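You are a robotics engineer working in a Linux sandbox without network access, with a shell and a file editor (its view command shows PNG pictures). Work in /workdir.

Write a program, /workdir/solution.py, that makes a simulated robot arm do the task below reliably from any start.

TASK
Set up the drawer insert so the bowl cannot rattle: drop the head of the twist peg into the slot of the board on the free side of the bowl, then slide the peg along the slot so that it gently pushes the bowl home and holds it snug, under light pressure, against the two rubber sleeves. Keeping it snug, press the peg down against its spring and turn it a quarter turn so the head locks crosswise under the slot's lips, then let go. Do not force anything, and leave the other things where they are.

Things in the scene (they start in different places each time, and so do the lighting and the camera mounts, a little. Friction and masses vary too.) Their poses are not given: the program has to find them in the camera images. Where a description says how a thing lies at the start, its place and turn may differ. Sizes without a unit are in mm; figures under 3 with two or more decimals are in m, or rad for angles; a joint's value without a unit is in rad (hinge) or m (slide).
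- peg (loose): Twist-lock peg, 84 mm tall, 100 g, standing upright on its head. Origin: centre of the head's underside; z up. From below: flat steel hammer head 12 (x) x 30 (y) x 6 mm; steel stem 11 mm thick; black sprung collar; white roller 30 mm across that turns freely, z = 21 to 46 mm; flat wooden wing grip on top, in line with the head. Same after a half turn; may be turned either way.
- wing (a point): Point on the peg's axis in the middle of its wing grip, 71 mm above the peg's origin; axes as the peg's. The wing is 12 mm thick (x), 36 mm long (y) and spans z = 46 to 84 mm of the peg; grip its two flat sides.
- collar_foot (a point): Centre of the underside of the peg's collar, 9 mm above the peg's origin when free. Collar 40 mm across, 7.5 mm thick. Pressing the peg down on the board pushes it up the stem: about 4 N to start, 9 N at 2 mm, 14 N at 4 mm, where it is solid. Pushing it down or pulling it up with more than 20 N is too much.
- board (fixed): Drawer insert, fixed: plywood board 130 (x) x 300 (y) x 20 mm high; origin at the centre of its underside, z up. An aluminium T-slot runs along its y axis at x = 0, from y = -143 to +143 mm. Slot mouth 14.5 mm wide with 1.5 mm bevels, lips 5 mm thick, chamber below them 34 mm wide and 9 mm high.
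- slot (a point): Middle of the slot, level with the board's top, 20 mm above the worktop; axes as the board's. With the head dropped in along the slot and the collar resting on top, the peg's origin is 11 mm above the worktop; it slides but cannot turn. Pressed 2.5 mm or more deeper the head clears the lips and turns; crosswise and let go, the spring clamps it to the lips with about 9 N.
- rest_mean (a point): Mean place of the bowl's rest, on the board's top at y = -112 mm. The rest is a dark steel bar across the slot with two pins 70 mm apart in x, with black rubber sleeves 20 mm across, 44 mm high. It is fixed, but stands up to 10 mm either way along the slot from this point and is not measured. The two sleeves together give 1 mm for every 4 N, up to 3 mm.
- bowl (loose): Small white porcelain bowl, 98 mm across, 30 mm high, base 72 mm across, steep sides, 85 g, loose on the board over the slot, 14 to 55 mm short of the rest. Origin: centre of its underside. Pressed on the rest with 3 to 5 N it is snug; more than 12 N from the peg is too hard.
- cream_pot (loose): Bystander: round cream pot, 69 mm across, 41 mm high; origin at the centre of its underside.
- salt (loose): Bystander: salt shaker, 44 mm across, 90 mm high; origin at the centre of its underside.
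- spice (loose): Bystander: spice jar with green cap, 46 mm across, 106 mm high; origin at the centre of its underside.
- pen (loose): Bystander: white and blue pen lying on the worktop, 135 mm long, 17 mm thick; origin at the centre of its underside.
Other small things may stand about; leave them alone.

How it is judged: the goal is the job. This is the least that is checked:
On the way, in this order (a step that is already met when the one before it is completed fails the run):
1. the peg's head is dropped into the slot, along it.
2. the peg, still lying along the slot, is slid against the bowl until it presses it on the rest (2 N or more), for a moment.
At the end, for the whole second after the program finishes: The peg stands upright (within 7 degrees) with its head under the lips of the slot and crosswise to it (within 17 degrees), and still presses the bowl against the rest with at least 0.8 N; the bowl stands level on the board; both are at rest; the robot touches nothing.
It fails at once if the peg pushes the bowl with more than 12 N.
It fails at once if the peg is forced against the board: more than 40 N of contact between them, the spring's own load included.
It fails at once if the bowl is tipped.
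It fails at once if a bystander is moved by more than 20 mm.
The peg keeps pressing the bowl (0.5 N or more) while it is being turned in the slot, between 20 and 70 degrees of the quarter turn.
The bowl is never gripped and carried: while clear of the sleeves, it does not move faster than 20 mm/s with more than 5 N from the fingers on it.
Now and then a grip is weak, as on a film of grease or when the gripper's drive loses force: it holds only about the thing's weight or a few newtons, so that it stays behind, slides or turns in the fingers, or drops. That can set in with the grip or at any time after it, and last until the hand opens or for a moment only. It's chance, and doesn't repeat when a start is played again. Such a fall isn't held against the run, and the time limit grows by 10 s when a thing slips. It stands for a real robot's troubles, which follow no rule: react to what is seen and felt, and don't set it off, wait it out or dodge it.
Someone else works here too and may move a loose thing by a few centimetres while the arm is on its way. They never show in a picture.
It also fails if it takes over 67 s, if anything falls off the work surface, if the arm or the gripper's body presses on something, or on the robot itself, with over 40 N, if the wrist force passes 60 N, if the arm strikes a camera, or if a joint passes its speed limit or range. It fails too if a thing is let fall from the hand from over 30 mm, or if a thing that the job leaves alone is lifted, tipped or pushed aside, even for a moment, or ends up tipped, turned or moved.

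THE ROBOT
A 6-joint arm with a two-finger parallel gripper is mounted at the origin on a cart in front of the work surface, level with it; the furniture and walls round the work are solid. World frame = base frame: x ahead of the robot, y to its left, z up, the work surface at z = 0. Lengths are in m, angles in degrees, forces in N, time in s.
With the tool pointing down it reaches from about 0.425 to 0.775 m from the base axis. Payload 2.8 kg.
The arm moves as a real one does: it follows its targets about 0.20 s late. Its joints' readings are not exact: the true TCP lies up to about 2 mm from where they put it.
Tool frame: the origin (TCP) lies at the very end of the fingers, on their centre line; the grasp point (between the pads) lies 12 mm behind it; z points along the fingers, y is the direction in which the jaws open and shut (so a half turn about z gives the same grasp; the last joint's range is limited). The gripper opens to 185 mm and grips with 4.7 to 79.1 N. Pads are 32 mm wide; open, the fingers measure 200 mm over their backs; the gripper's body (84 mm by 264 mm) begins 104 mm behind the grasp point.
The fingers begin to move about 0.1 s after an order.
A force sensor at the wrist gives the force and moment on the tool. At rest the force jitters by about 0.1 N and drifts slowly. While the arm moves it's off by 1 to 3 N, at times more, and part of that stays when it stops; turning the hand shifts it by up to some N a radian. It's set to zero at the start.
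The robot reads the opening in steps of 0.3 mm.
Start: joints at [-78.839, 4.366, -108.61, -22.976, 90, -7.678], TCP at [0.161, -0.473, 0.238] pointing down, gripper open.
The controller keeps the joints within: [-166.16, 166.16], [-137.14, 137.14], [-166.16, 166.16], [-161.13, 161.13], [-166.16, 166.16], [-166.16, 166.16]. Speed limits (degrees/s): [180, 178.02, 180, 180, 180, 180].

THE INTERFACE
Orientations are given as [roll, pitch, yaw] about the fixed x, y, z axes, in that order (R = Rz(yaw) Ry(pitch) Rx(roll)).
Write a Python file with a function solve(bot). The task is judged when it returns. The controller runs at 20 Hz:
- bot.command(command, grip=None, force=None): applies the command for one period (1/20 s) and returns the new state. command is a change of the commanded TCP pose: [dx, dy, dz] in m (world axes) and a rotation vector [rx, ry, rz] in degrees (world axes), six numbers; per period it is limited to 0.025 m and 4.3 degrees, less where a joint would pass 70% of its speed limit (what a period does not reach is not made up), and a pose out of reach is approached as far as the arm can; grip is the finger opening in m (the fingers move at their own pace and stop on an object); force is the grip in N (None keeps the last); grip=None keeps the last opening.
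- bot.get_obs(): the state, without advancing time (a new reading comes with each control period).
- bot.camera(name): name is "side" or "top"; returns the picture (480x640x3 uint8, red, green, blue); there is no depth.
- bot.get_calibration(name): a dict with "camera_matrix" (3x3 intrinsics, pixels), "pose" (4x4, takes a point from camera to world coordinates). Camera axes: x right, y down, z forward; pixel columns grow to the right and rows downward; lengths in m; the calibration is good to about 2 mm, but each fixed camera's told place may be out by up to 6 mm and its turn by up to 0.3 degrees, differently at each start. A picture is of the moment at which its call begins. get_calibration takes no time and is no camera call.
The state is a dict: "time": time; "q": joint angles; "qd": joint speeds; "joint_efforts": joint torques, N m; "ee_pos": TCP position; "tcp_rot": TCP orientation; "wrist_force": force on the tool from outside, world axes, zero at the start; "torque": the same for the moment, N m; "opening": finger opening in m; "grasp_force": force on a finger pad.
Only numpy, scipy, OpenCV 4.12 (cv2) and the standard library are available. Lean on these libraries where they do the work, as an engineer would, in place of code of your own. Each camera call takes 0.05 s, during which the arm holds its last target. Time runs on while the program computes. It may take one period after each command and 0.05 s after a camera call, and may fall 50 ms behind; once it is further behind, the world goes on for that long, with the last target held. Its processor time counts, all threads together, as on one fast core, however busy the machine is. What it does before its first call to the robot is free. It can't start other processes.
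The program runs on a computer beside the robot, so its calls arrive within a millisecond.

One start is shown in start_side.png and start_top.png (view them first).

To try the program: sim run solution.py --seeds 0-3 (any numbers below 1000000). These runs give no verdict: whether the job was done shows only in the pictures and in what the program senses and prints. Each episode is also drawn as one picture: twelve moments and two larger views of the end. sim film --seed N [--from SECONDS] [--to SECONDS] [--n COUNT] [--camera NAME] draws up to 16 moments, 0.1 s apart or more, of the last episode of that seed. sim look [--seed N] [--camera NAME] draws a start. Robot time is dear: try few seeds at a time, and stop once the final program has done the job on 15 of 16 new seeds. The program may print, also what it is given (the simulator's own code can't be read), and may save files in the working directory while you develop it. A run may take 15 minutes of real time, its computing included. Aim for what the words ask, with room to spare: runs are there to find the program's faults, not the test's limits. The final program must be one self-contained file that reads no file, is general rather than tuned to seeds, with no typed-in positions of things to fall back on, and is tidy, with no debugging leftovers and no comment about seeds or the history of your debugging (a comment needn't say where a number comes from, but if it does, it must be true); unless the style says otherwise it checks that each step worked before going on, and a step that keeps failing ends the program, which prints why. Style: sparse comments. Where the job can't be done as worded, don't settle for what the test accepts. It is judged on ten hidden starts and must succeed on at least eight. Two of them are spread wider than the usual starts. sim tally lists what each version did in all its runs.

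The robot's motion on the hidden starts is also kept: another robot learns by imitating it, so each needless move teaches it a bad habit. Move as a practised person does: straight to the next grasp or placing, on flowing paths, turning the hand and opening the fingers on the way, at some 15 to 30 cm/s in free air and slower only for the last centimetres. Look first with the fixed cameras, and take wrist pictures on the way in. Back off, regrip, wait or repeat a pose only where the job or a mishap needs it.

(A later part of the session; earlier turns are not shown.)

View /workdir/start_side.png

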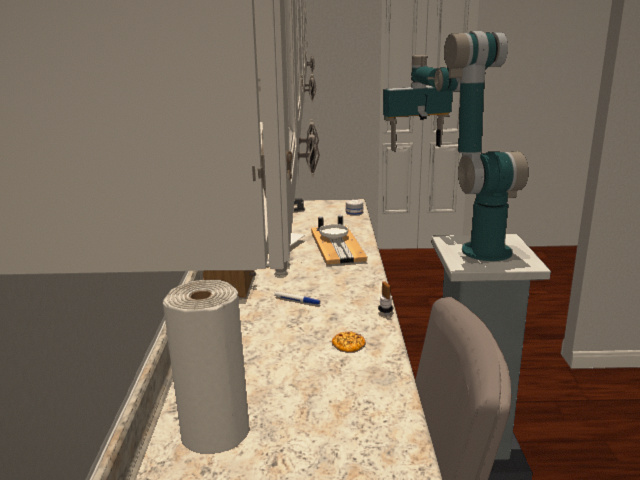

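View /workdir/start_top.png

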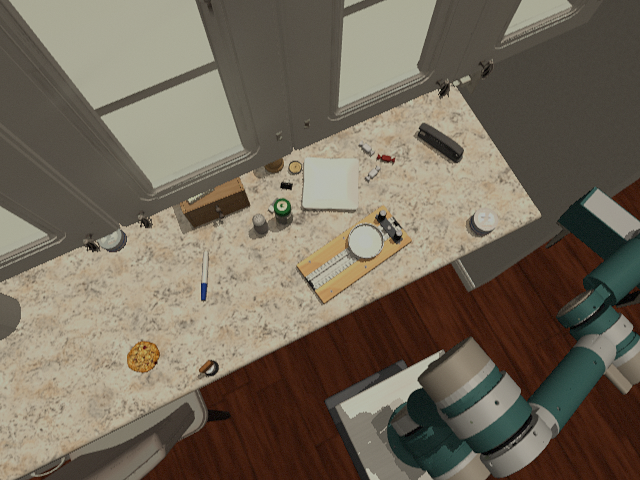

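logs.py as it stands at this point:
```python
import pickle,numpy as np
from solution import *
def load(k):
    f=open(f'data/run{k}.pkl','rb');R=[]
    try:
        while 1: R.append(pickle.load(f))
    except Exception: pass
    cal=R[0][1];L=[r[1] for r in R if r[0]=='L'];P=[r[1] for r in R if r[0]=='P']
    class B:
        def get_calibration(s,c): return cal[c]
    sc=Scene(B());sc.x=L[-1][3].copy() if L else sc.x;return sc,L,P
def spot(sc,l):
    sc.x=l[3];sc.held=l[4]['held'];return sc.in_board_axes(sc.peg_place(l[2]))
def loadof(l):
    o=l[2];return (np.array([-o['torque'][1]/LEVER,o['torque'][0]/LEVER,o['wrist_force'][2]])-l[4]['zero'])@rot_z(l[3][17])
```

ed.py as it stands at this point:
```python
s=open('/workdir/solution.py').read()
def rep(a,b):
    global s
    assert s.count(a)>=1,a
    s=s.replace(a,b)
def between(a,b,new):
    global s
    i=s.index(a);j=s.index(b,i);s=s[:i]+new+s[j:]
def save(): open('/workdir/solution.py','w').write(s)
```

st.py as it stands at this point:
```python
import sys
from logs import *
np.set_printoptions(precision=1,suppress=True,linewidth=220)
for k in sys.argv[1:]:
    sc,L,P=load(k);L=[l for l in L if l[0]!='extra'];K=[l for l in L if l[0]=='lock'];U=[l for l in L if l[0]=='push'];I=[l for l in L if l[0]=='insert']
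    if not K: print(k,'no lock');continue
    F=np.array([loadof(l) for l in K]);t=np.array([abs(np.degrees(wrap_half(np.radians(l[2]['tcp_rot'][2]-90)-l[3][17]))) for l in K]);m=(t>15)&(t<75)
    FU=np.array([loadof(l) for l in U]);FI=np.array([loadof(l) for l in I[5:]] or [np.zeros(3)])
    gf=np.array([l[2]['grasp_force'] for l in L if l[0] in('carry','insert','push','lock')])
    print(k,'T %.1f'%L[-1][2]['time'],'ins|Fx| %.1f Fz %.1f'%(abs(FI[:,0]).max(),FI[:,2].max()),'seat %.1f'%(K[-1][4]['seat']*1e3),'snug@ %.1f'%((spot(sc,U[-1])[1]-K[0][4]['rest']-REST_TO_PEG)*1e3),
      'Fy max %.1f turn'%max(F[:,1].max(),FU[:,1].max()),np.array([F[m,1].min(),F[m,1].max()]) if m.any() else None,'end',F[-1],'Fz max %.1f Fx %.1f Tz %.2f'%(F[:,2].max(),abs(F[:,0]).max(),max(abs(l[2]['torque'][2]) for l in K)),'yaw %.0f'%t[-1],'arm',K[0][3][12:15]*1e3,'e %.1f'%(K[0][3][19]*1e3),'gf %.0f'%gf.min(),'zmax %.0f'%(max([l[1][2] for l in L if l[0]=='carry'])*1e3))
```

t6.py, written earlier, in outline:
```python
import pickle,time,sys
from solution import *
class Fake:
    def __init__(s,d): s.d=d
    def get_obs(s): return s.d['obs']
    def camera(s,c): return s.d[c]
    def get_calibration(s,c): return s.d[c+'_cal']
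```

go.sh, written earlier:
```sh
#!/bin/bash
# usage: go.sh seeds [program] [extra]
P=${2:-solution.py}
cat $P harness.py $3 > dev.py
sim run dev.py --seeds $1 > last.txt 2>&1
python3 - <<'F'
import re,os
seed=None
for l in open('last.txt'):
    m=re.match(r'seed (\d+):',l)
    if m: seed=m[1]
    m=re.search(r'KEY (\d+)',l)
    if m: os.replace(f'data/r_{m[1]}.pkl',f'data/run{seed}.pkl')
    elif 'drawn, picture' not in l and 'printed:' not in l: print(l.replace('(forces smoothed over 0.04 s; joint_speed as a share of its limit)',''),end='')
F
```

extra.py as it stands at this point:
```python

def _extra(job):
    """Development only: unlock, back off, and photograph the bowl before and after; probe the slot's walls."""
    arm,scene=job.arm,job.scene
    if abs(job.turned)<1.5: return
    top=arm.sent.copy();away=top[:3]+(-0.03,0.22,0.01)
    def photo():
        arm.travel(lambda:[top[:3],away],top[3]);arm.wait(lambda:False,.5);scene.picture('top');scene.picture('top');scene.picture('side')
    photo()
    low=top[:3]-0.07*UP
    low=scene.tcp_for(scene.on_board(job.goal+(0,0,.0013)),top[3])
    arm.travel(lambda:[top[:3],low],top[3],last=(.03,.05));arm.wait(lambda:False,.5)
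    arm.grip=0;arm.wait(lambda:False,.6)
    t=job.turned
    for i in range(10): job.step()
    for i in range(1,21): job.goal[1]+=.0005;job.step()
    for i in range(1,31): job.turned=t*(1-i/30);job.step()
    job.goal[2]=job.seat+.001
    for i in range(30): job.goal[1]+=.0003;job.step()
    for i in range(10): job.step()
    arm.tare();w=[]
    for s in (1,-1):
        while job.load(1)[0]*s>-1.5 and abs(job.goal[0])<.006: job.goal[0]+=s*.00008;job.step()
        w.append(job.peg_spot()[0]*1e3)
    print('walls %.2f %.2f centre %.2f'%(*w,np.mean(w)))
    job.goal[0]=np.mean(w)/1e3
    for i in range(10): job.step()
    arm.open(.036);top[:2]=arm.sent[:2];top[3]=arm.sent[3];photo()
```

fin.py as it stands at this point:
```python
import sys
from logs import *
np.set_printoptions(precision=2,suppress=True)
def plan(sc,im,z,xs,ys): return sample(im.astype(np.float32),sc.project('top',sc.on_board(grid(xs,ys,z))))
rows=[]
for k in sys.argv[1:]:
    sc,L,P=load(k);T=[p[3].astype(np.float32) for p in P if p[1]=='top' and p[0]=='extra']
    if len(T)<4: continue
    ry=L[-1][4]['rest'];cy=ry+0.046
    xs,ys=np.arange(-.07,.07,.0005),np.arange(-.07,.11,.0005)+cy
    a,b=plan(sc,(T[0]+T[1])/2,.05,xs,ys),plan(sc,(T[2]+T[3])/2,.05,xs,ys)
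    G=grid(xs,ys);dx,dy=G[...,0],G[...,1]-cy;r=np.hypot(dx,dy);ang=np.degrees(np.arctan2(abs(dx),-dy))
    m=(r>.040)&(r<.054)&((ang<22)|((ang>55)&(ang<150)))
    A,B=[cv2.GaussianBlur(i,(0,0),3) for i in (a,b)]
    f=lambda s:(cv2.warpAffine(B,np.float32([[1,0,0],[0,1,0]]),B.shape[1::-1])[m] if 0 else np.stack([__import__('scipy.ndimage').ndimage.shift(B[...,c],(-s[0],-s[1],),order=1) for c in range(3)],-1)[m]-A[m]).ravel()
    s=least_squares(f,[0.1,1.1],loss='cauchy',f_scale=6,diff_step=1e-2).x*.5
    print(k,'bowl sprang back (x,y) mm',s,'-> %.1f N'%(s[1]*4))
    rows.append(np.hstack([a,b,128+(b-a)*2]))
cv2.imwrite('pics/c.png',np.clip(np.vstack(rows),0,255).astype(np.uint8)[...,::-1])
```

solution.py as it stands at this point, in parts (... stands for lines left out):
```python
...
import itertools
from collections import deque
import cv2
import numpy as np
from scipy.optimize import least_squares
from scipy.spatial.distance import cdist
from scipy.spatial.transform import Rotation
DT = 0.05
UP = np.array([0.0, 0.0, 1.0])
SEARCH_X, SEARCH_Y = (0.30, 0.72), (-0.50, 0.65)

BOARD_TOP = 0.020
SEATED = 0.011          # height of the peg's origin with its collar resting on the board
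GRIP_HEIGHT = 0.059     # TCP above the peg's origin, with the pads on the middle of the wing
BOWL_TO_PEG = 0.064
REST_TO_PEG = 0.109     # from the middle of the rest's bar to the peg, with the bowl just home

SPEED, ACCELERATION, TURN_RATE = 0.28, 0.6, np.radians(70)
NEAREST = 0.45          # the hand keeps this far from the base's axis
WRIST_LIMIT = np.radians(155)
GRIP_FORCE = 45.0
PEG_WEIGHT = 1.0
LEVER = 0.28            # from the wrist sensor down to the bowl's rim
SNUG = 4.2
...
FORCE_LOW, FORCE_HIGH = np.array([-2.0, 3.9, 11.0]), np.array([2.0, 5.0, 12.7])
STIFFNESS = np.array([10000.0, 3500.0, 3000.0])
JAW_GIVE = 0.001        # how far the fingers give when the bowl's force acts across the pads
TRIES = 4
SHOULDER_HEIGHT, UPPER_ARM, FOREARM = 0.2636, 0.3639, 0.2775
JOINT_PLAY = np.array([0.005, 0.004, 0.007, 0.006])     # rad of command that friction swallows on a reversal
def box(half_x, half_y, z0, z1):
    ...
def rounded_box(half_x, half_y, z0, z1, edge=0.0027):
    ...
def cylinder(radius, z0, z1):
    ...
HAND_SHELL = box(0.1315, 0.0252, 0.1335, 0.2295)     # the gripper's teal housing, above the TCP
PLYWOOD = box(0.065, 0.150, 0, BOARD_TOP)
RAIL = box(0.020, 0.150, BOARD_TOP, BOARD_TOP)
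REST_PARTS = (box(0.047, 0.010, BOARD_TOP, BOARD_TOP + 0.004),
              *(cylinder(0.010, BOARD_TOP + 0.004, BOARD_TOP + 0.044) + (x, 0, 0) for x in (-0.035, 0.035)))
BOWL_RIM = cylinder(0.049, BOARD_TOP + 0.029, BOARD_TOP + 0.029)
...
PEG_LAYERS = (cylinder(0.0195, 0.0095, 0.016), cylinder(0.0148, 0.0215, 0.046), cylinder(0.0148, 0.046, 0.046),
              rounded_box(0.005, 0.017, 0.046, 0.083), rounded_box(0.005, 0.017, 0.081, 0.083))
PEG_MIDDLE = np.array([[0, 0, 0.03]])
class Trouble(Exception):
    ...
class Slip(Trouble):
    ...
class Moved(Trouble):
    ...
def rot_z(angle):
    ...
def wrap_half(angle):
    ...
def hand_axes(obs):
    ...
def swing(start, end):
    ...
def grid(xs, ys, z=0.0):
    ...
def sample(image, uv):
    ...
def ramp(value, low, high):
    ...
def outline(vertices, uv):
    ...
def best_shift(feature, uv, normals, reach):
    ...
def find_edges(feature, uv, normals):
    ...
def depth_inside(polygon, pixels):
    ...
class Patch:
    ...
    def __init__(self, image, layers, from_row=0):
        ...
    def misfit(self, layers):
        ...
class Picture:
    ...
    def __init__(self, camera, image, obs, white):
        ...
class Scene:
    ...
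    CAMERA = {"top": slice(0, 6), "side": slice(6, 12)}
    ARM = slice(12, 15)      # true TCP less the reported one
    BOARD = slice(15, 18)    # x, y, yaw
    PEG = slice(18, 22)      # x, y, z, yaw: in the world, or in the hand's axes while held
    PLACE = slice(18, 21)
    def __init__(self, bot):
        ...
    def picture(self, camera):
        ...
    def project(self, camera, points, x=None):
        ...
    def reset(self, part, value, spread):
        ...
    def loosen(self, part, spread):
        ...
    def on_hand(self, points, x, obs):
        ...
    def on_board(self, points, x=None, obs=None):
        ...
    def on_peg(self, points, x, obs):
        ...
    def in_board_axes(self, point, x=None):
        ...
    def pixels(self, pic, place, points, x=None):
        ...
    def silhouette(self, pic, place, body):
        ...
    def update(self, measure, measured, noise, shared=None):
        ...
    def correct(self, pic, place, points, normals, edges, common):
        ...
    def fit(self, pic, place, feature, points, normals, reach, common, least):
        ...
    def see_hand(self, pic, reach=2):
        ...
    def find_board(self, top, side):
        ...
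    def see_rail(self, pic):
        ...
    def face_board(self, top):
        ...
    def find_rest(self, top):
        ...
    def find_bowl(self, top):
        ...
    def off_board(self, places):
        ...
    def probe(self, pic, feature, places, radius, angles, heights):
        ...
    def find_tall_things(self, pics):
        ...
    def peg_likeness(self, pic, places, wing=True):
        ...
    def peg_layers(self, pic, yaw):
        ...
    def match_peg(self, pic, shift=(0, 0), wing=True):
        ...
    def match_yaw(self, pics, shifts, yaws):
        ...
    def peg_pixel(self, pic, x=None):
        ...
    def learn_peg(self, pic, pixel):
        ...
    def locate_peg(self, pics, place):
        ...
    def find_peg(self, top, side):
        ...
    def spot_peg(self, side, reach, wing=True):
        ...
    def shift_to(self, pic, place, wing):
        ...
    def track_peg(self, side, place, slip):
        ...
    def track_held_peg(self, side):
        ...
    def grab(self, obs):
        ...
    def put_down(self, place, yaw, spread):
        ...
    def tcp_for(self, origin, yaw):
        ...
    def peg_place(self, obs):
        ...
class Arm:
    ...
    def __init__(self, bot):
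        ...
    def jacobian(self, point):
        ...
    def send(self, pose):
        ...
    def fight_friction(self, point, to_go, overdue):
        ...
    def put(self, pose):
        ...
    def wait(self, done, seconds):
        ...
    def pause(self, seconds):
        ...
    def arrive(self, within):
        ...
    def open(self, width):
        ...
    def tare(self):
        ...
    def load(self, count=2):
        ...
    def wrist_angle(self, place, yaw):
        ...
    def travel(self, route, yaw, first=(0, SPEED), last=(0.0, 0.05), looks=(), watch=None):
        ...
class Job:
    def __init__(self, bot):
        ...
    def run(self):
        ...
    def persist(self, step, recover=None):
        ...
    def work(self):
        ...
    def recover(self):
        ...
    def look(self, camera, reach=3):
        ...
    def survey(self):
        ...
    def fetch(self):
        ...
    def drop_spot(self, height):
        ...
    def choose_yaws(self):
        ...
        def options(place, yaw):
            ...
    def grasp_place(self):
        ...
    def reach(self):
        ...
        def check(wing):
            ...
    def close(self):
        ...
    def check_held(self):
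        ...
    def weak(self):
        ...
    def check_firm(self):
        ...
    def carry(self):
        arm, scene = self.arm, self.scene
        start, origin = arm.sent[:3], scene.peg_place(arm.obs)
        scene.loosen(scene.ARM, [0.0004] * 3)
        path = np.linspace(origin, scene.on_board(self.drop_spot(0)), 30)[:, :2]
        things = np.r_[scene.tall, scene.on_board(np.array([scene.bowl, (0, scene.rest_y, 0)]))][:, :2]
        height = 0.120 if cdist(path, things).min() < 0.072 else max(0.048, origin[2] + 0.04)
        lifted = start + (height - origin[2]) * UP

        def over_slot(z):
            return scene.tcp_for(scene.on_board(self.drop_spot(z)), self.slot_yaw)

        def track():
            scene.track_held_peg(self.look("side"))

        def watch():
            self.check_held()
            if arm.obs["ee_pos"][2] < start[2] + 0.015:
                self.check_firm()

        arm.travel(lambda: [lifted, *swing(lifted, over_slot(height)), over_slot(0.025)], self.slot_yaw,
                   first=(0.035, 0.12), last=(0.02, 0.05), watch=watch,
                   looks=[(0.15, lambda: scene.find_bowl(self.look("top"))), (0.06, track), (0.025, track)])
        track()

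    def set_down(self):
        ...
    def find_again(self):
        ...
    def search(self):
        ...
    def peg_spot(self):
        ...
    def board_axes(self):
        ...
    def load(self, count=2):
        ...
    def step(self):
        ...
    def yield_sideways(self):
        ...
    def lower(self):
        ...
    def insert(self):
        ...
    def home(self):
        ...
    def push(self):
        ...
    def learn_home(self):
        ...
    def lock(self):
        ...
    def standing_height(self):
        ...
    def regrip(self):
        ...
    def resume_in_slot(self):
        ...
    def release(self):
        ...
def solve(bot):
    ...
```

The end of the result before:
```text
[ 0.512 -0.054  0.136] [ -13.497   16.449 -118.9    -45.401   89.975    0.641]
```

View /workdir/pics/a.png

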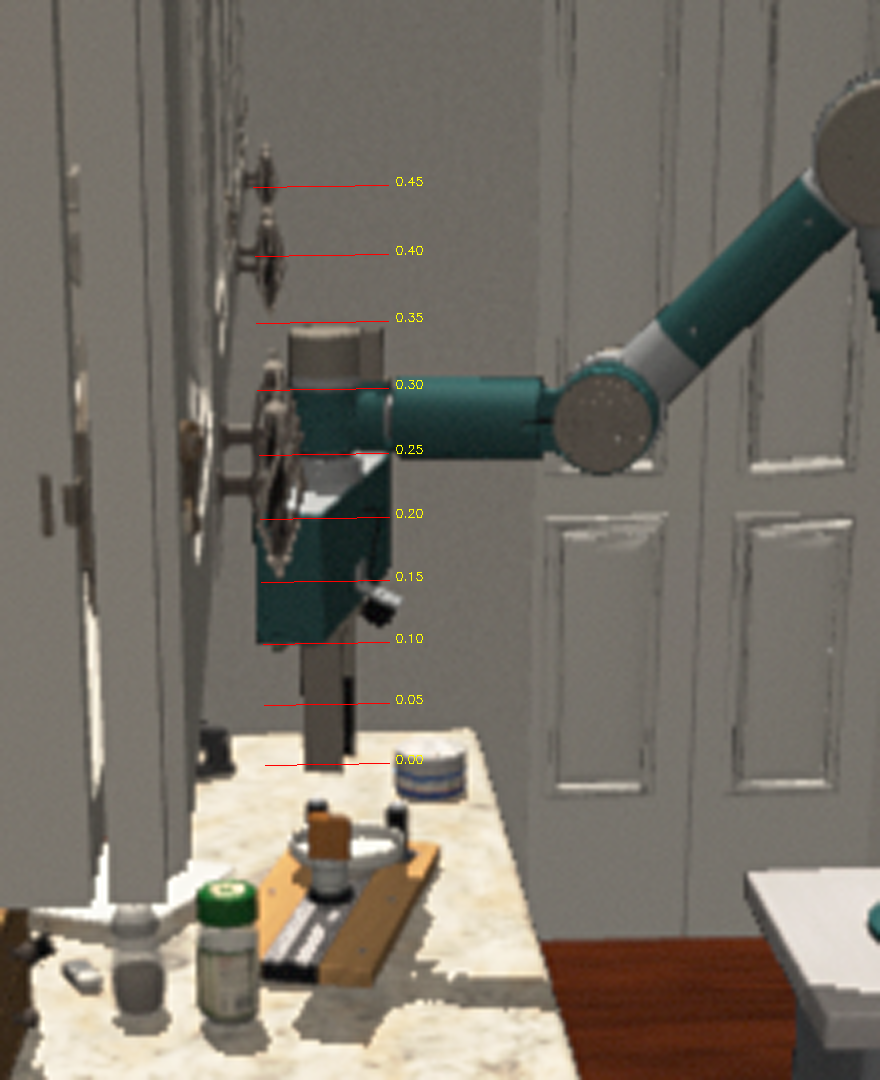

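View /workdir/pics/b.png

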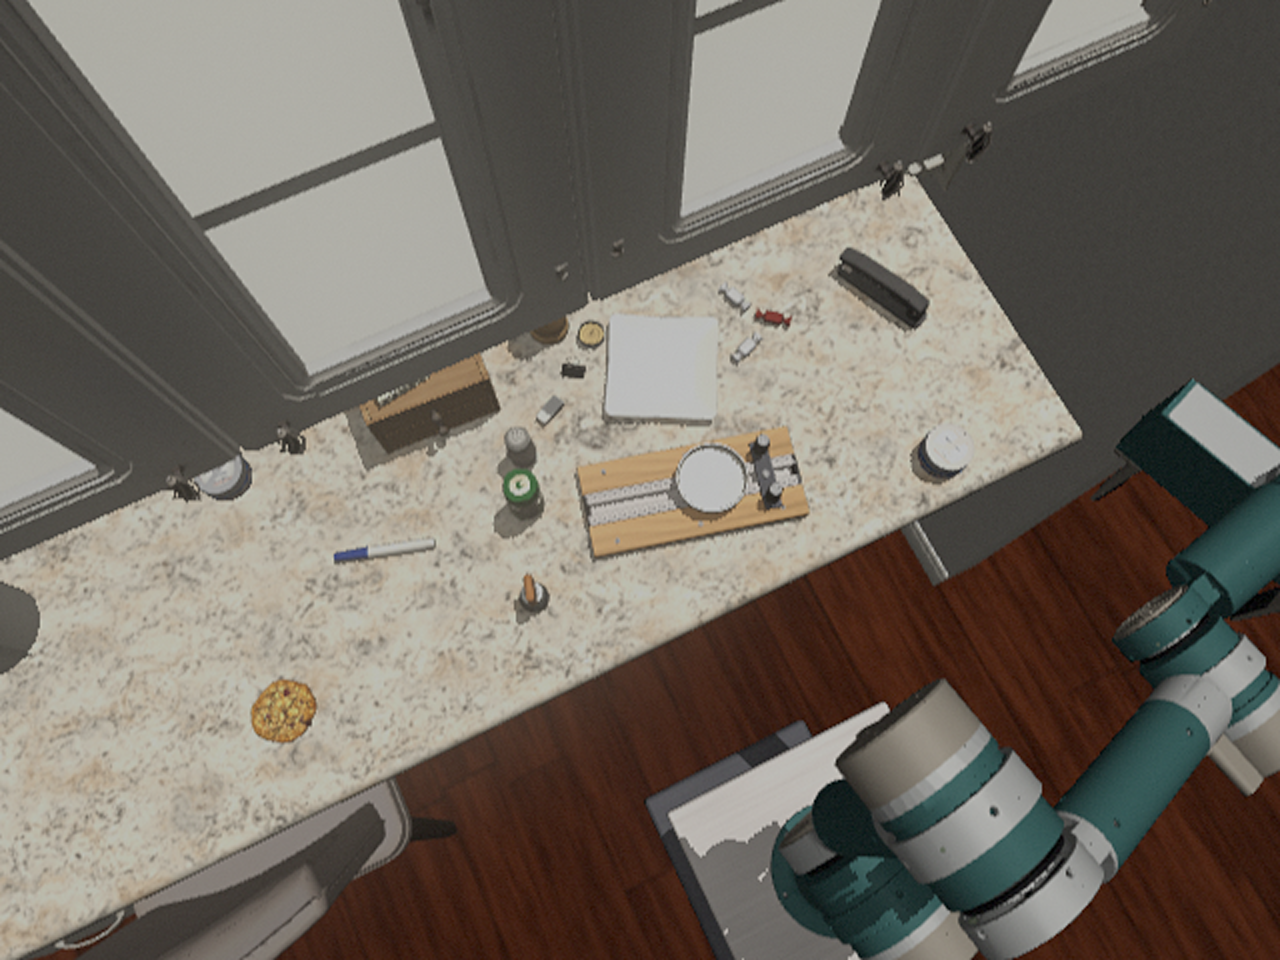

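```bash
cd /workdir && cat > t16.py <<'E'
from logs import *
np.set_printoptions(precision=3,suppress=True)
sc,L,P=load(21);sc.x=P[-1][4]
for t,s in zip([(183,487),(291,440),(892,180),(978,143)],[(280,485),(274,437),(269,260),(266,180)]):
    t=np.array(t)/2;s=np.array(s)/4+(240,20)
    r=least_squares(lambda p:np.r_[sc.project('top',p)-t,sc.project('side',p)-s],[.6,0,.5]);print(r.x,r.fun)
for z in(.45,.5,.55):
  print(z,[least_squares(lambda p:sc.project('top',np.r_[p,z])-np.array(u)/2,[.6,0]).x for u in((593,300),(100,515),(800,222))])
print(least_squares(lambda p:sc.project('side',np.r_[p,.5])-(240+190/4,20+880/4),[.6,1]).x)
E
python3 t16.py
```

```text
[0.582 0.436 0.467] [  4.106  11.053 -13.819  -5.544]
[0.581 0.331 0.476] [  3.4     9.061 -12.026  -4.95 ]
[ 0.571 -0.275  0.52 ] [ 1.461  3.766 -6.591 -2.95 ]
[ 0.553 -0.337  0.572] [ 0.202  0.517 -0.969 -0.442]
0.45 [array([0.621, 0.019]), array([0.62 , 0.518]), array([ 0.61 , -0.207])]
0.5 [array([0.597, 0.028]), array([0.596, 0.499]), array([ 0.586, -0.185])]
0.55 [array([0.573, 0.037]), array([0.572, 0.48 ]), array([ 0.563, -0.164])]
[0.584 1.217]
```

```bash
cd /workdir && python3 - <<'E'
from logs import *
np.set_printoptions(precision=1,suppress=True,linewidth=200)
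E=[]
for k in range(32):
    try: sc,L,P=load(k)
    except Exception: continue
    C=[l for l in L if l[0]=='carry']
    if not C: continue
    z=np.array([l[1][2] for l in C]);a=np.array([l[2]['ee_pos'][2] for l in C]);m=np.where(z>z.max()-.0015)[0]
    m=m[m+4<len(z)][2:]
    if len(m): E.append((k,z.max()*1e3,(a[m+4]-z[m]).min()*1e3,(a[m+4]-z[m]).max()*1e3))
print(np.array(E).T)
E
```

```text
[[  0.    1.    2.    3.    4.    5.    6.    7.    8.    9.   10.   11.   12.   14.   15.   16.   17.   18.   19.   20.   21.   22.   23.   24.   25.   26.   27.   28.   29.   30.   31. ]
 [105.9 105.9 105.5 105.8 108.  108.4 107.8 178.5 107.6 105.4 105.5 108.4 107.5 125.3 106.9 108.3 107.8 107.6 108.  179.7 108.8 108.6 108.3 107.5 179.6 108.  107.3 108.3 107.9 179.9 108.3]
 [ -1.6   0.9  -0.3  -0.3   0.7   0.5  -1.   -1.1   1.    0.9  -0.    1.1   0.8  -0.    1.1   1.   -0.    1.2   0.2   1.3   2.    0.8   1.7  -0.4  -1.7  -0.9  -0.7   1.    0.6   0.4   0.1]
 [  1.5   1.9   2.3   1.5   2.1   1.3   2.4   2.2   2.    1.9   1.7   2.    2.4   0.6   2.1   3.    2.9   3.1   1.1   2.3   4.8   2.    3.    2.2   2.1   2.1   2.    2.9   1.9   2.1   2.3]]
```

```bash
cd /workdir && python3 - <<'E'
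from ed import *
rep('height = 0.120 if cdist','height = HIGH_CARRY if cdist')
rep('BOWL_TO_PEG = 0.064\n','HIGH_CARRY = 0.116      # the head clears the tallest bystander, the wrist stays below the wall cupboards\nBOWL_TO_PEG = 0.064\n')
save()
h=open('harness.py').read()
h=h.replace("j=s.job\n","j=s.job\n        if t=='lock': j._x=j.scene.x.copy()\n");open('harness.py','w').write(h)
e=open('extra.py').read()
e=e.replace("    top=arm.sent.copy()","    scene.x=job._x;scene.held=True\n    top=arm.sent.copy()")
i=e.index("    arm.tare();w=[]");j=e.index("    arm.open(.036)");e=e[:i]+e[j:]
open('extra.py','w').write(e)
E
md5sum solution.py; ./go.sh 200-203 solution.py extra.py; python3 st.py 200 201 202 203; python3 fin.py 200 201 202 203
```

View /workdir/pics/c.png

```text
f36b4049ddece12ce114edb94c6ec30b  solution.py
seed 200: ran (33.87 s, 0.07 s of it while the program computed)
  peaks : {'wrist_N': 14.96, 'joint_speed': 0.45}
    The peg is locked against the bowl.
seed 201: ran (31.42 s, 0.07 s of it while the program computed)
  peaks : {'wrist_N': 13.08, 'joint_speed': 0.33}
    The peg is locked against the bowl.
seed 202: ran (31.23 s, 0.08 s of it while the program computed)
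  peaks : {'wrist_N': 12.34, 'joint_speed': 0.33}
    The peg is locked against the bowl.
seed 203: ran (33.84 s, 0.09 s of it while the program computed)
  peaks : {'wrist_N': 14.31, 'joint_speed': 0.51}; upsets: ['peg was moved 23 mm at 3.4 s']
    3.5 s: the peg has moved; trying again
    5.3 s: the grip has gone weak; trying again
    The peg is locked against the bowl.
4 run
200 T 19.8 ins|Fx| 0.5 Fz 3.1 seat 10.9 snug@ -1.0 Fy max 7.4 turn [4.6 7.4] end [ 0.4  5.4 11.4] Fz max 14.2 Fx 1.9 Tz 0.05 yaw 89 arm [0.2 0.9 0.5] e 0.1 gf 45 zmax 107
201 T 17.4 ins|Fx| 0.7 Fz 3.7 seat 11.1 snug@ 0.8 Fy max 5.7 turn [3.9 4.3] end [ 0.1  4.1 10.9] Fz max 14.0 Fx 2.0 Tz 0.05 yaw 89 arm [-0.1 -0.   0.5] e 0.3 gf 45 zmax 108
202 T 17.2 ins|Fx| 0.6 Fz 2.9 seat 11.0 snug@ 2.7 Fy max 5.1 turn [2.7 3.5] end [ 0.2  3.6 11.7] Fz max 12.6 Fx 2.5 Tz 0.06 yaw 89 arm [ 0.2 -0.   0.7] e -0.2 gf 45 zmax 108
203 T 19.8 ins|Fx| 0.4 Fz 1.6 seat 10.7 snug@ 0.0 Fy max 6.8 turn [4.  6.5] end [ 1.9  5.2 11.4] Fz max 14.2 Fx 2.0 Tz 0.06 yaw 89 arm [ 0.2  1.  -0.2] e 0.5 gf 21 zmax 108
200 bowl sprang back (x,y) mm [-0.29  1.19] -> 4.8 N
201 bowl sprang back (x,y) mm [-0.42  0.96] -> 3.9 N
202 bowl sprang back (x,y) mm [0.03 0.84] -> 3.4 N
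203 bowl sprang back (x,y) mm [-0.14  0.38] -> 1.5 N
```

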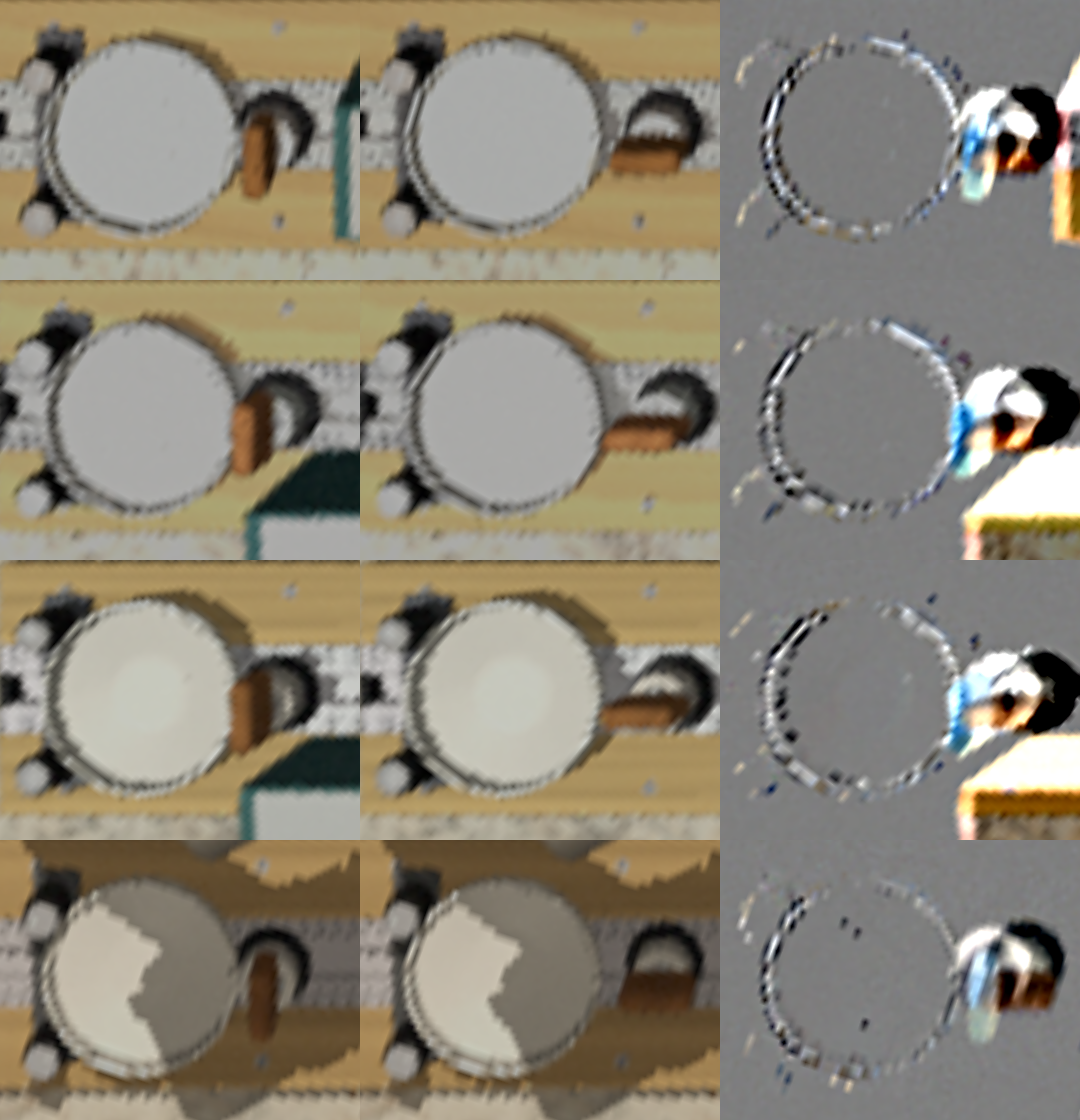

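```bash
cd /workdir && sed 's/A,B=\[cv2.GaussianBlur(i,(0,0),3) for i in (a,b)\]/A,B=[cv2.GaussianBlur(300*i\/i.sum(2,keepdims=True),(0,0),3) for i in (a,b)]/' fin.py > fin2.py && python3 fin2.py 200 201 202 203; ./go.sh 204-215; python3 st.py $(seq 204 215)
```

```text
200 bowl sprang back (x,y) mm [-0.44  1.58] -> 6.3 N
201 bowl sprang back (x,y) mm [-0.26  1.41] -> 5.6 N
202 bowl sprang back (x,y) mm [0.06 0.75] -> 3.0 N
203 bowl sprang back (x,y) mm [-0.09  0.68] -> 2.7 N
seed 204: ran (18.3 s, 0.1 s of it while the program computed)
  peaks : {'wrist_N': 13.63, 'joint_speed': 0.28}
    The peg is locked against the bowl.
seed 205: ran (21.25 s, 0.1 s of it while the program computed)
  peaks : {'wrist_N': 12.27, 'joint_speed': 0.33}; upsets: ['peg was moved 21 mm at 3.7 s']
    4.0 s: the peg has moved; trying again
    The peg is locked against the bowl.
seed 206: ran (21.48 s, 0.08 s of it while the program computed)
  peaks : {'wrist_N': 13.43, 'joint_speed': 0.29}; upsets: ['peg was moved 22 mm at 3.4 s']
    3.5 s: the peg has moved; trying again
    The peg is locked against the bowl.
seed 207: ran (22.08 s, 0.08 s of it while the program computed)
  peaks : {'wrist_N': 13.65, 'joint_speed': 0.34}; upsets: ['peg was moved 16 mm at 3.2 s']
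    3.7 s: the peg has moved; trying again
    5.5 s: the grip has gone weak; trying again
    The peg is locked against the bowl.
seed 208: ran (20.97 s, 0.07 s of it while the program computed)
  peaks : {'wrist_N': 14.55, 'joint_speed': 0.49}
    The peg is locked against the bowl.
seed 209: ran (20.95 s, 0.1 s of it while the program computed)
  peaks : {'wrist_N': 13.37, 'joint_speed': 0.28}
    5.2 s: the grip has gone weak; trying again
    The peg is locked against the bowl.
seed 210: ran (5.39 s, 0.09 s of it while the program computed)
  peaks : {'wrist_N': 1.84, 'joint_speed': 0.2}; upsets: ['peg was moved 23 mm at 3.2 s']
    3.4 s: the peg has moved; trying again
    3.8 s: the peg has moved; trying again
    3.9 s: the peg has moved; trying again
    Stopped: the peg has moved, after 4 tries
seed 211: ran (22.33 s, 0.08 s of it while the program computed)
  peaks : {'wrist_N': 14.63, 'joint_speed': 0.29}; upsets: ['peg was moved 22 mm at 3.7 s']
    3.9 s: the peg has moved; trying again
    5.7 s: the grip has gone weak; trying again
    The peg is locked against the bowl.
seed 212: ran (19.27 s, 0.07 s of it while the program computed)
  peaks : {'wrist_N': 11.97, 'joint_speed': 0.28}
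    The peg is locked against the bowl.
seed 213: ran (20.09 s, 0.09 s of it while the program computed)
  peaks : {'wrist_N': 13.8, 'joint_speed': 0.28}
    The peg is locked against the bowl.
seed 214: ran (20.23 s, 0.08 s of it while the program computed)
  peaks : {'wrist_N': 14.47, 'joint_speed': 0.28}; upsets: ['peg was moved 24 mm at 3.4 s']
    3.8 s: the peg has moved; trying again
    The peg is locked against the bowl.
seed 215: ran (6.88 s, 0.13 s of it while the program computed)
  peaks : {'wrist_N': 1.82, 'joint_speed': 0.21}; upsets: ['peg was moved 25 mm at 2.7 s']
    3.1 s: the peg has moved; trying again
    3.6 s: the peg has moved; trying again
    4.6 s: the peg has moved; trying again
    Stopped: the peg has moved, after 4 tries
12 run
204 T 16.9 ins|Fx| 0.2 Fz 2.8 seat 11.3 snug@ 4.2 Fy max 5.6 turn [4.2 5.6] end [-1.4  5.3 10.7] Fz max 13.6 Fx 2.3 Tz 0.04 yaw 89 arm [ 0.  -0.1  0.4] e -0.4 gf 45 zmax 108
205 T 19.9 ins|Fx| 0.3 Fz 3.0 seat 10.5 snug@ 0.6 Fy max 5.5 turn [4.6 5.4] end [ 0.3  5.5 11.5] Fz max 12.9 Fx 2.1 Tz 0.08 yaw 89 arm [ 0.5  0.1 -0.5] e 0.1 gf 45 zmax 108
206 T 20.1 ins|Fx| 0.7 Fz 3.5 seat 11.0 snug@ -0.5 Fy max 5.5 turn [3.8 4.8] end [-0.4  4.7 12.2] Fz max 14.7 Fx 2.3 Tz 0.05 yaw 89 arm [-0.1  0.4  0.4] e -0.1 gf 45 zmax 176
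207 T 20.7 ins|Fx| 0.3 Fz 3.3 seat 11.1 snug@ -1.1 Fy max 6.6 turn [4.6 6.4] end [-0.3  5.2 11.3] Fz max 14.1 Fx 2.0 Tz 0.06 yaw 89 arm [-0.2  0.   0.4] e 0.9 gf 19 zmax 176
208 T 19.6 ins|Fx| 0.6 Fz 3.0 seat 11.0 snug@ -3.6 Fy max 7.1 turn [5.1 7.1] end [-0.1  4.9 11.7] Fz max 15.2 Fx 2.1 Tz 0.08 yaw 89 arm [ 0.6 -0.1 -0.1] e 0.4 gf 45 zmax 108
209 T 19.6 ins|Fx| 0.5 Fz 3.2 seat 11.0 snug@ -1.6 Fy max 7.0 turn [4.7 7. ] end [-0.5  4.9 10.3] Fz max 13.7 Fx 1.8 Tz 0.05 yaw 89 arm [ 0.1 -0.6  0.6] e -1.3 gf 11 zmax 108
210 no lock
211 T 21.0 ins|Fx| 0.4 Fz 2.9 seat 11.1 snug@ -1.4 Fy max 5.8 turn [4.8 5.5] end [ 0.7  5.4 11.9] Fz max 14.4 Fx 2.4 Tz 0.07 yaw 89 arm [-0.2 -0.   0.1] e 0.6 gf 19 zmax 177
212 T 17.9 ins|Fx| 0.8 Fz 3.4 seat 10.8 snug@ 0.4 Fy max 5.7 turn [3.5 4.7] end [ 0.3  3.9 10.5] Fz max 12.2 Fx 2.2 Tz 0.05 yaw 89 arm [-0.1  0.6  0.1] e -0.0 gf 45 zmax 108
213 T 18.7 ins|Fx| 0.7 Fz 3.7 seat 11.1 snug@ -1.4 Fy max 4.9 turn [3.  4.9] end [ 0.6  3.8 11.6] Fz max 14.2 Fx 2.2 Tz 0.05 yaw 89 arm [-0.4 -0.2 -0. ] e 0.2 gf 45 zmax 108
214 T 18.9 ins|Fx| 0.8 Fz 3.5 seat 10.9 snug@ -1.6 Fy max 5.6 turn [3.6 5.6] end [ 0.8  3.7 11.2] Fz max 13.6 Fx 5.4 Tz 0.04 yaw 89 arm [-0.  -1.9  1.1] e -1.9 gf 45 zmax 107
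215 no lock
/workdir/fin2.py:14: RuntimeWarning: invalid value encountered in divide
  A,B=[cv2.GaussianBlur(300*i/i.sum(2,keepdims=True),(0,0),3) for i in (a,b)]
```

```bash
cd /workdir && cat > t17.py <<'E'
from logs import *
import sys
from t6 import crop
np.set_printoptions(precision=1,suppress=True,linewidth=200)
rows=[]
for k in sys.argv[1:]:
    sc,L,P=load(k);wh=L[-1][4]['white'];sc.white=wh;ims=[]
    for t,n,o,im,x,held in [p for p in P if p[1]=='side'][:6]:
        nx=[l for l in L if l[2]['time']>o['time']][:1] or L[-1:]
        sc.x=x.copy();sc.held=False;side=Picture(n,im,o,wh[n])
        if t!='survey':
            pl=sc.spot_peg(side,.07);print(k,'%.2f'%o['time'],'tcp',o['ee_pos']*1e3,'before',x[18:20]*1e3,'%.0f'%np.degrees(x[21]),'spot',pl*1e3,'shift',sc.shift_to(side,pl,True),'after',nx[0][3][18:20]*1e3,'%.0f'%np.degrees(nx[0][3][21]),'dcam',(nx[0][3]-x)[6:15]*1e3)
        sc.x=nx[0][3].copy()
        ims.append(crop(sc,side,im,sc.on_peg,[sc.silhouette(side,sc.on_peg,PEG_LAYERS[k])[0] for k in (0,3)],[0,0,.05],44,70,7))
    ims+=[ims[0]*0]*(6-len(ims));rows.append(np.hstack(ims))
cv2.imwrite('pics/c.png',np.vstack(rows)[...,::-1])
E
python3 t17.py 210 215
```

View /workdir/pics/c.png

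```text
210 3.44 tcp [435.6 189.5 139. ] before [408.7 283.9] 45 spot [388.7 267.9   0. ] shift [ 6.5 -1.9] after [390.6 273.1] 48 dcam [ 1.5  0.2 -0.4 -0.2 -0.6 -0.6 -0.1 -0.   0.3]
210 3.54 tcp [428.6 215.  135.7] before [390.6 273.1] 48 spot [390.6 271.1   0. ] shift [-0.1  0. ] after [390.9 273.2] 48 dcam [ 0.6  0.2 -0.2 -0.1  0.2 -0.2 -0.  -0.   0.1]
210 3.84 tcp [405.2 267.2 119.5] before [390.9 273.2] 48 spot [360.9 267.2   0. ] shift [4.8 0.1] after [356.6 270.9] 4 dcam [-0.2  0.1 -0.5 -0.3  0.3  0.3  0.  -0.   0. ]
210 3.94 tcp [396.7 271.4 108.4] before [356.6 270.9] 4 spot [360.6 270.9   0. ] shift [5.8 1.1] after [338.6 278.9] 16 dcam [ 0.1 -0.1 -0.  -0.   0.   0.   0.  -0.   0. ]
210 4.04 tcp [392.8 272.8 101. ] before [338.6 278.9] 16 spot [360.6 270.9   0. ] shift [-1.7  0.3] after [338.6 278.9] 16 dcam [0. 0. 0. 0. 0. 0. 0. 0. 0.]
215 3.12 tcp [454.7 107.1 140.4] before [444.2 203.1] 19 spot [426.2 219.1   0. ] shift [6.1 2.7] after [428.8 222. ] 22 dcam [ 0.8  0.  -0.6 -0.3 -0.3 -0.3 -0.1 -0.   0.2]
215 3.23 tcp [452.1 133.4 136.8] before [428.8 222. ] 22 spot [428.8 218.    0. ] shift [-0.1 -0.1] after [429.1 222.1] 22 dcam [ 0.2  0.1 -0.2 -0.1 -0.3 -0.1 -0.  -0.   0.1]
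215 3.58 tcp [437.6 207.4 116.8] before [429.1 222.1] 22 spot [359.1 232.1   0. ] shift [29.1 10. ] after [354.1 299.5] 15 dcam [ 0.3 -0.3 -0.2 -0.2 -0.2 -0.1 -0.  -0.1  0.2]
215 3.73 tcp [430.5 218.8 102.6] before [354.1 299.5] 15 spot [356.1 241.5   0. ] shift [-0.4  0.5] after [354.2 299.6] 15 dcam [ 0.2  0.1 -0.  -0.  -0.1 -0.1 -0.  -0.   0. ]
215 4.63 tcp [363.5 292.6 119.2] before [354.2 299.6] 15 spot [354.2 353.6   0. ] shift [ 4.4 17.2] after [353.5 393.8] 15 dcam [ 0.1 -0.1 -0.1 -0.1 -0.7 -0.2 -0.  -0.1  0.1]
```

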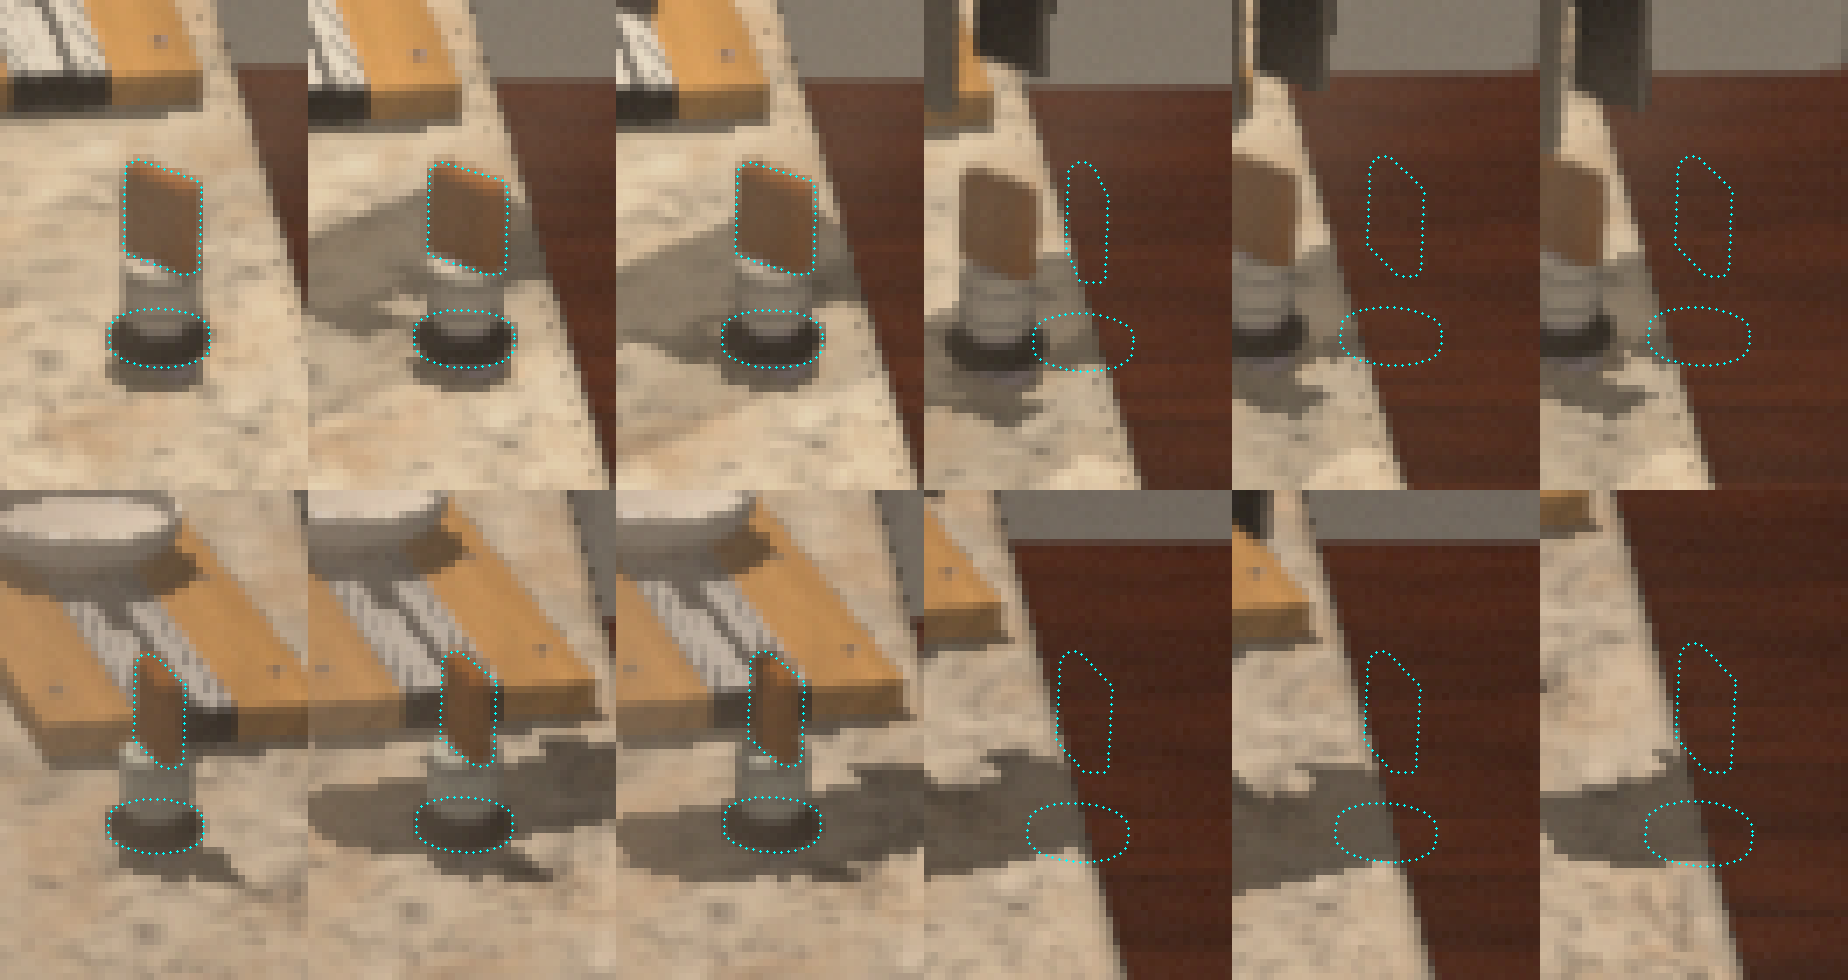

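```bash
cd /workdir && cat > t18.py <<'E'
from logs import *
import glob,re,sys
np.set_printoptions(precision=2,suppress=True,linewidth=200)
S=[]
for f in sorted(glob.glob('data/run*.pkl')):
    k=re.findall(r'run(.*)\.pkl',f)[0]
    try: sc,L,P=load(k)
    except Exception: continue
    if not L or 'white' not in L[-1][4] or len(L[-1][3])!=22: continue
    wh=L[-1][4]['white'];R=[p for p in P if p[0]=='reach' and p[1]=='side']
    for j,(t,n,o,im,x,held) in enumerate(R):
        nx=[l for l in L if l[2]['time']>o['time']][:1] or L[-1:];x=nx[0][3].copy()
        if k in('210','215'):
            if j==0: good=x.copy()
            if j>3 or(k=='215' and j>3): continue
            x=good
        wing=np.linalg.norm(o['ee_pos']-x[18:21]-.059*UP)>.035
        S.append((k,j,sc,x,Picture(n,im,o,wh[n]),wing))
def old(self,pic,places,wing=True): return Scene.peg_likeness(self,pic,places,wing)
def new(self,pic,places,wing=True):
    ring=places,0.019,(-1,-0.5,0,0.5,1),[0.0145]
    t=self.probe(pic,pic.wood,*ring)
    return old(self,pic,places,wing)*ramp(t.mean(0),.09,.03)
def new2(self,pic,places,wing=True):
    ring=places,0.019,(-1,-0.5,0,0.5,1),[0.0145]
    t=self.probe(pic,pic.wood,*ring)
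    return old(self,pic,places,wing)*ramp(t.max(0),.14,.06)
def new3(self,pic,places,wing=True):
    ring=places,0.019,(-1,-0.5,0,0.5,1),[0.0145]
    c=self.probe(pic,pic.light,*ring).mean(0);b=self.probe(pic,pic.light,places,.029,(-1.57,1.57),[.013]).min(0)
    return new2(self,pic,places,wing)*ramp(b-c,-.05,.1)
if __name__=='__main__':
  for fn in(old,new,new2,new3):
    O=[]
    for k,j,sc,x,pic,wing in S:
        sc.x=x;here=x[18:21];r=.07 if wing else .03;st=np.arange(-r,r,.002);D=grid(st,st).reshape(-1,3);pl=here+D
        s=fn(sc,pic,pl,wing)*(sc.off_board(pl) if here[2]<.005 else 1);near=(abs(D[:,0])<.007)&(abs(D[:,1])<.014);far=(abs(D[:,0])>.014)|(abs(D[:,1])>.028)
        O.append((s[near].max(),s[far].max()))
    O=np.array(O);i=np.argsort(O[:,0]-O[:,1])[:8];print(fn.__name__,len(O),'true min',np.sort(O[:,0])[:5],'false max',np.sort(O[:,1])[-6:]);print('   ',[(S[a][0],S[a][1],int(S[a][5]),*O[a].round(2).tolist()) for a in i])
E
OMP_NUM_THREADS=1 python3 t18.py
```

```text
old 171 true min [0.43 0.44 0.46 0.51 0.54] false max [0.8  0.81 0.85 0.85 0.86 0.87]
    [('210', 2, 1, 0.4300000071525574, 0.5099999904632568), ('210', 3, 1, 0.4399999976158142, 0.5), ('215', 2, 1, 0.46000000834465027, 0.5), ('215', 3, 1, 0.550000011920929, 0.5), ('210', 1, 1, 0.5099999904632568, 0.4399999976158142), ('215', 1, 1, 0.6299999952316284, 0.550000011920929), ('215', 0, 1, 0.6100000143051147, 0.5199999809265137), ('212', 2, 0, 0.75, 0.6499999761581421)]
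new 171 true min [0.43 0.44 0.46 0.51 0.54] false max [0.8  0.81 0.85 0.85 0.86 0.87]
    [('210', 2, 1, 0.4300000071525574, 0.5099999904632568), ('210', 3, 1, 0.4399999976158142, 0.5), ('215', 2, 1, 0.46000000834465027, 0.47999998927116394), ('212', 2, 0, 0.75, 0.6499999761581421), ('215', 1, 1, 0.6299999952316284, 0.5199999809265137), ('215', 3, 1, 0.550000011920929, 0.4399999976158142), ('215', 0, 1, 0.6100000143051147, 0.5), ('13', 4, 1, 0.9700000286102295, 0.8500000238418579)]
new2 171 true min [0.43 0.44 0.46 0.51 0.54] false max [0.8  0.8  0.8  0.81 0.85 0.87]
    [('215', 2, 1, 0.46000000834465027, 0.3700000047683716), ('212', 2, 0, 0.75, 0.6499999761581421), ('215', 0, 1, 0.6100000143051147, 0.49000000953674316), ('16', 0, 1, 1.0, 0.8700000047683716), ('215', 1, 1, 0.6299999952316284, 0.5), ('22', 2, 0, 0.7400000095367432, 0.6100000143051147), ('214', 3, 0, 0.7200000286102295, 0.5799999833106995), ('210', 3, 1, 0.4399999976158142, 0.30000001192092896)]
new3 171 true min [0.43 0.44 0.46 0.51 0.54] false max [0.67 0.7  0.72 0.74 0.76 0.87]
    [('215', 2, 1, 0.46000000834465027, 0.3700000047683716), ('16', 0, 1, 1.0, 0.8700000047683716), ('212', 2, 0, 0.75, 0.6000000238418579), ('215', 3, 1, 0.550000011920929, 0.38999998569488525), ('215', 0, 1, 0.6100000143051147, 0.4399999976158142), ('11', 2, 0, 0.6600000262260437, 0.4699999988079071), ('22', 2, 0, 0.7400000095367432, 0.5400000214576721), ('4', 2, 0, 0.8100000023841858, 0.5899999737739563)]
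```

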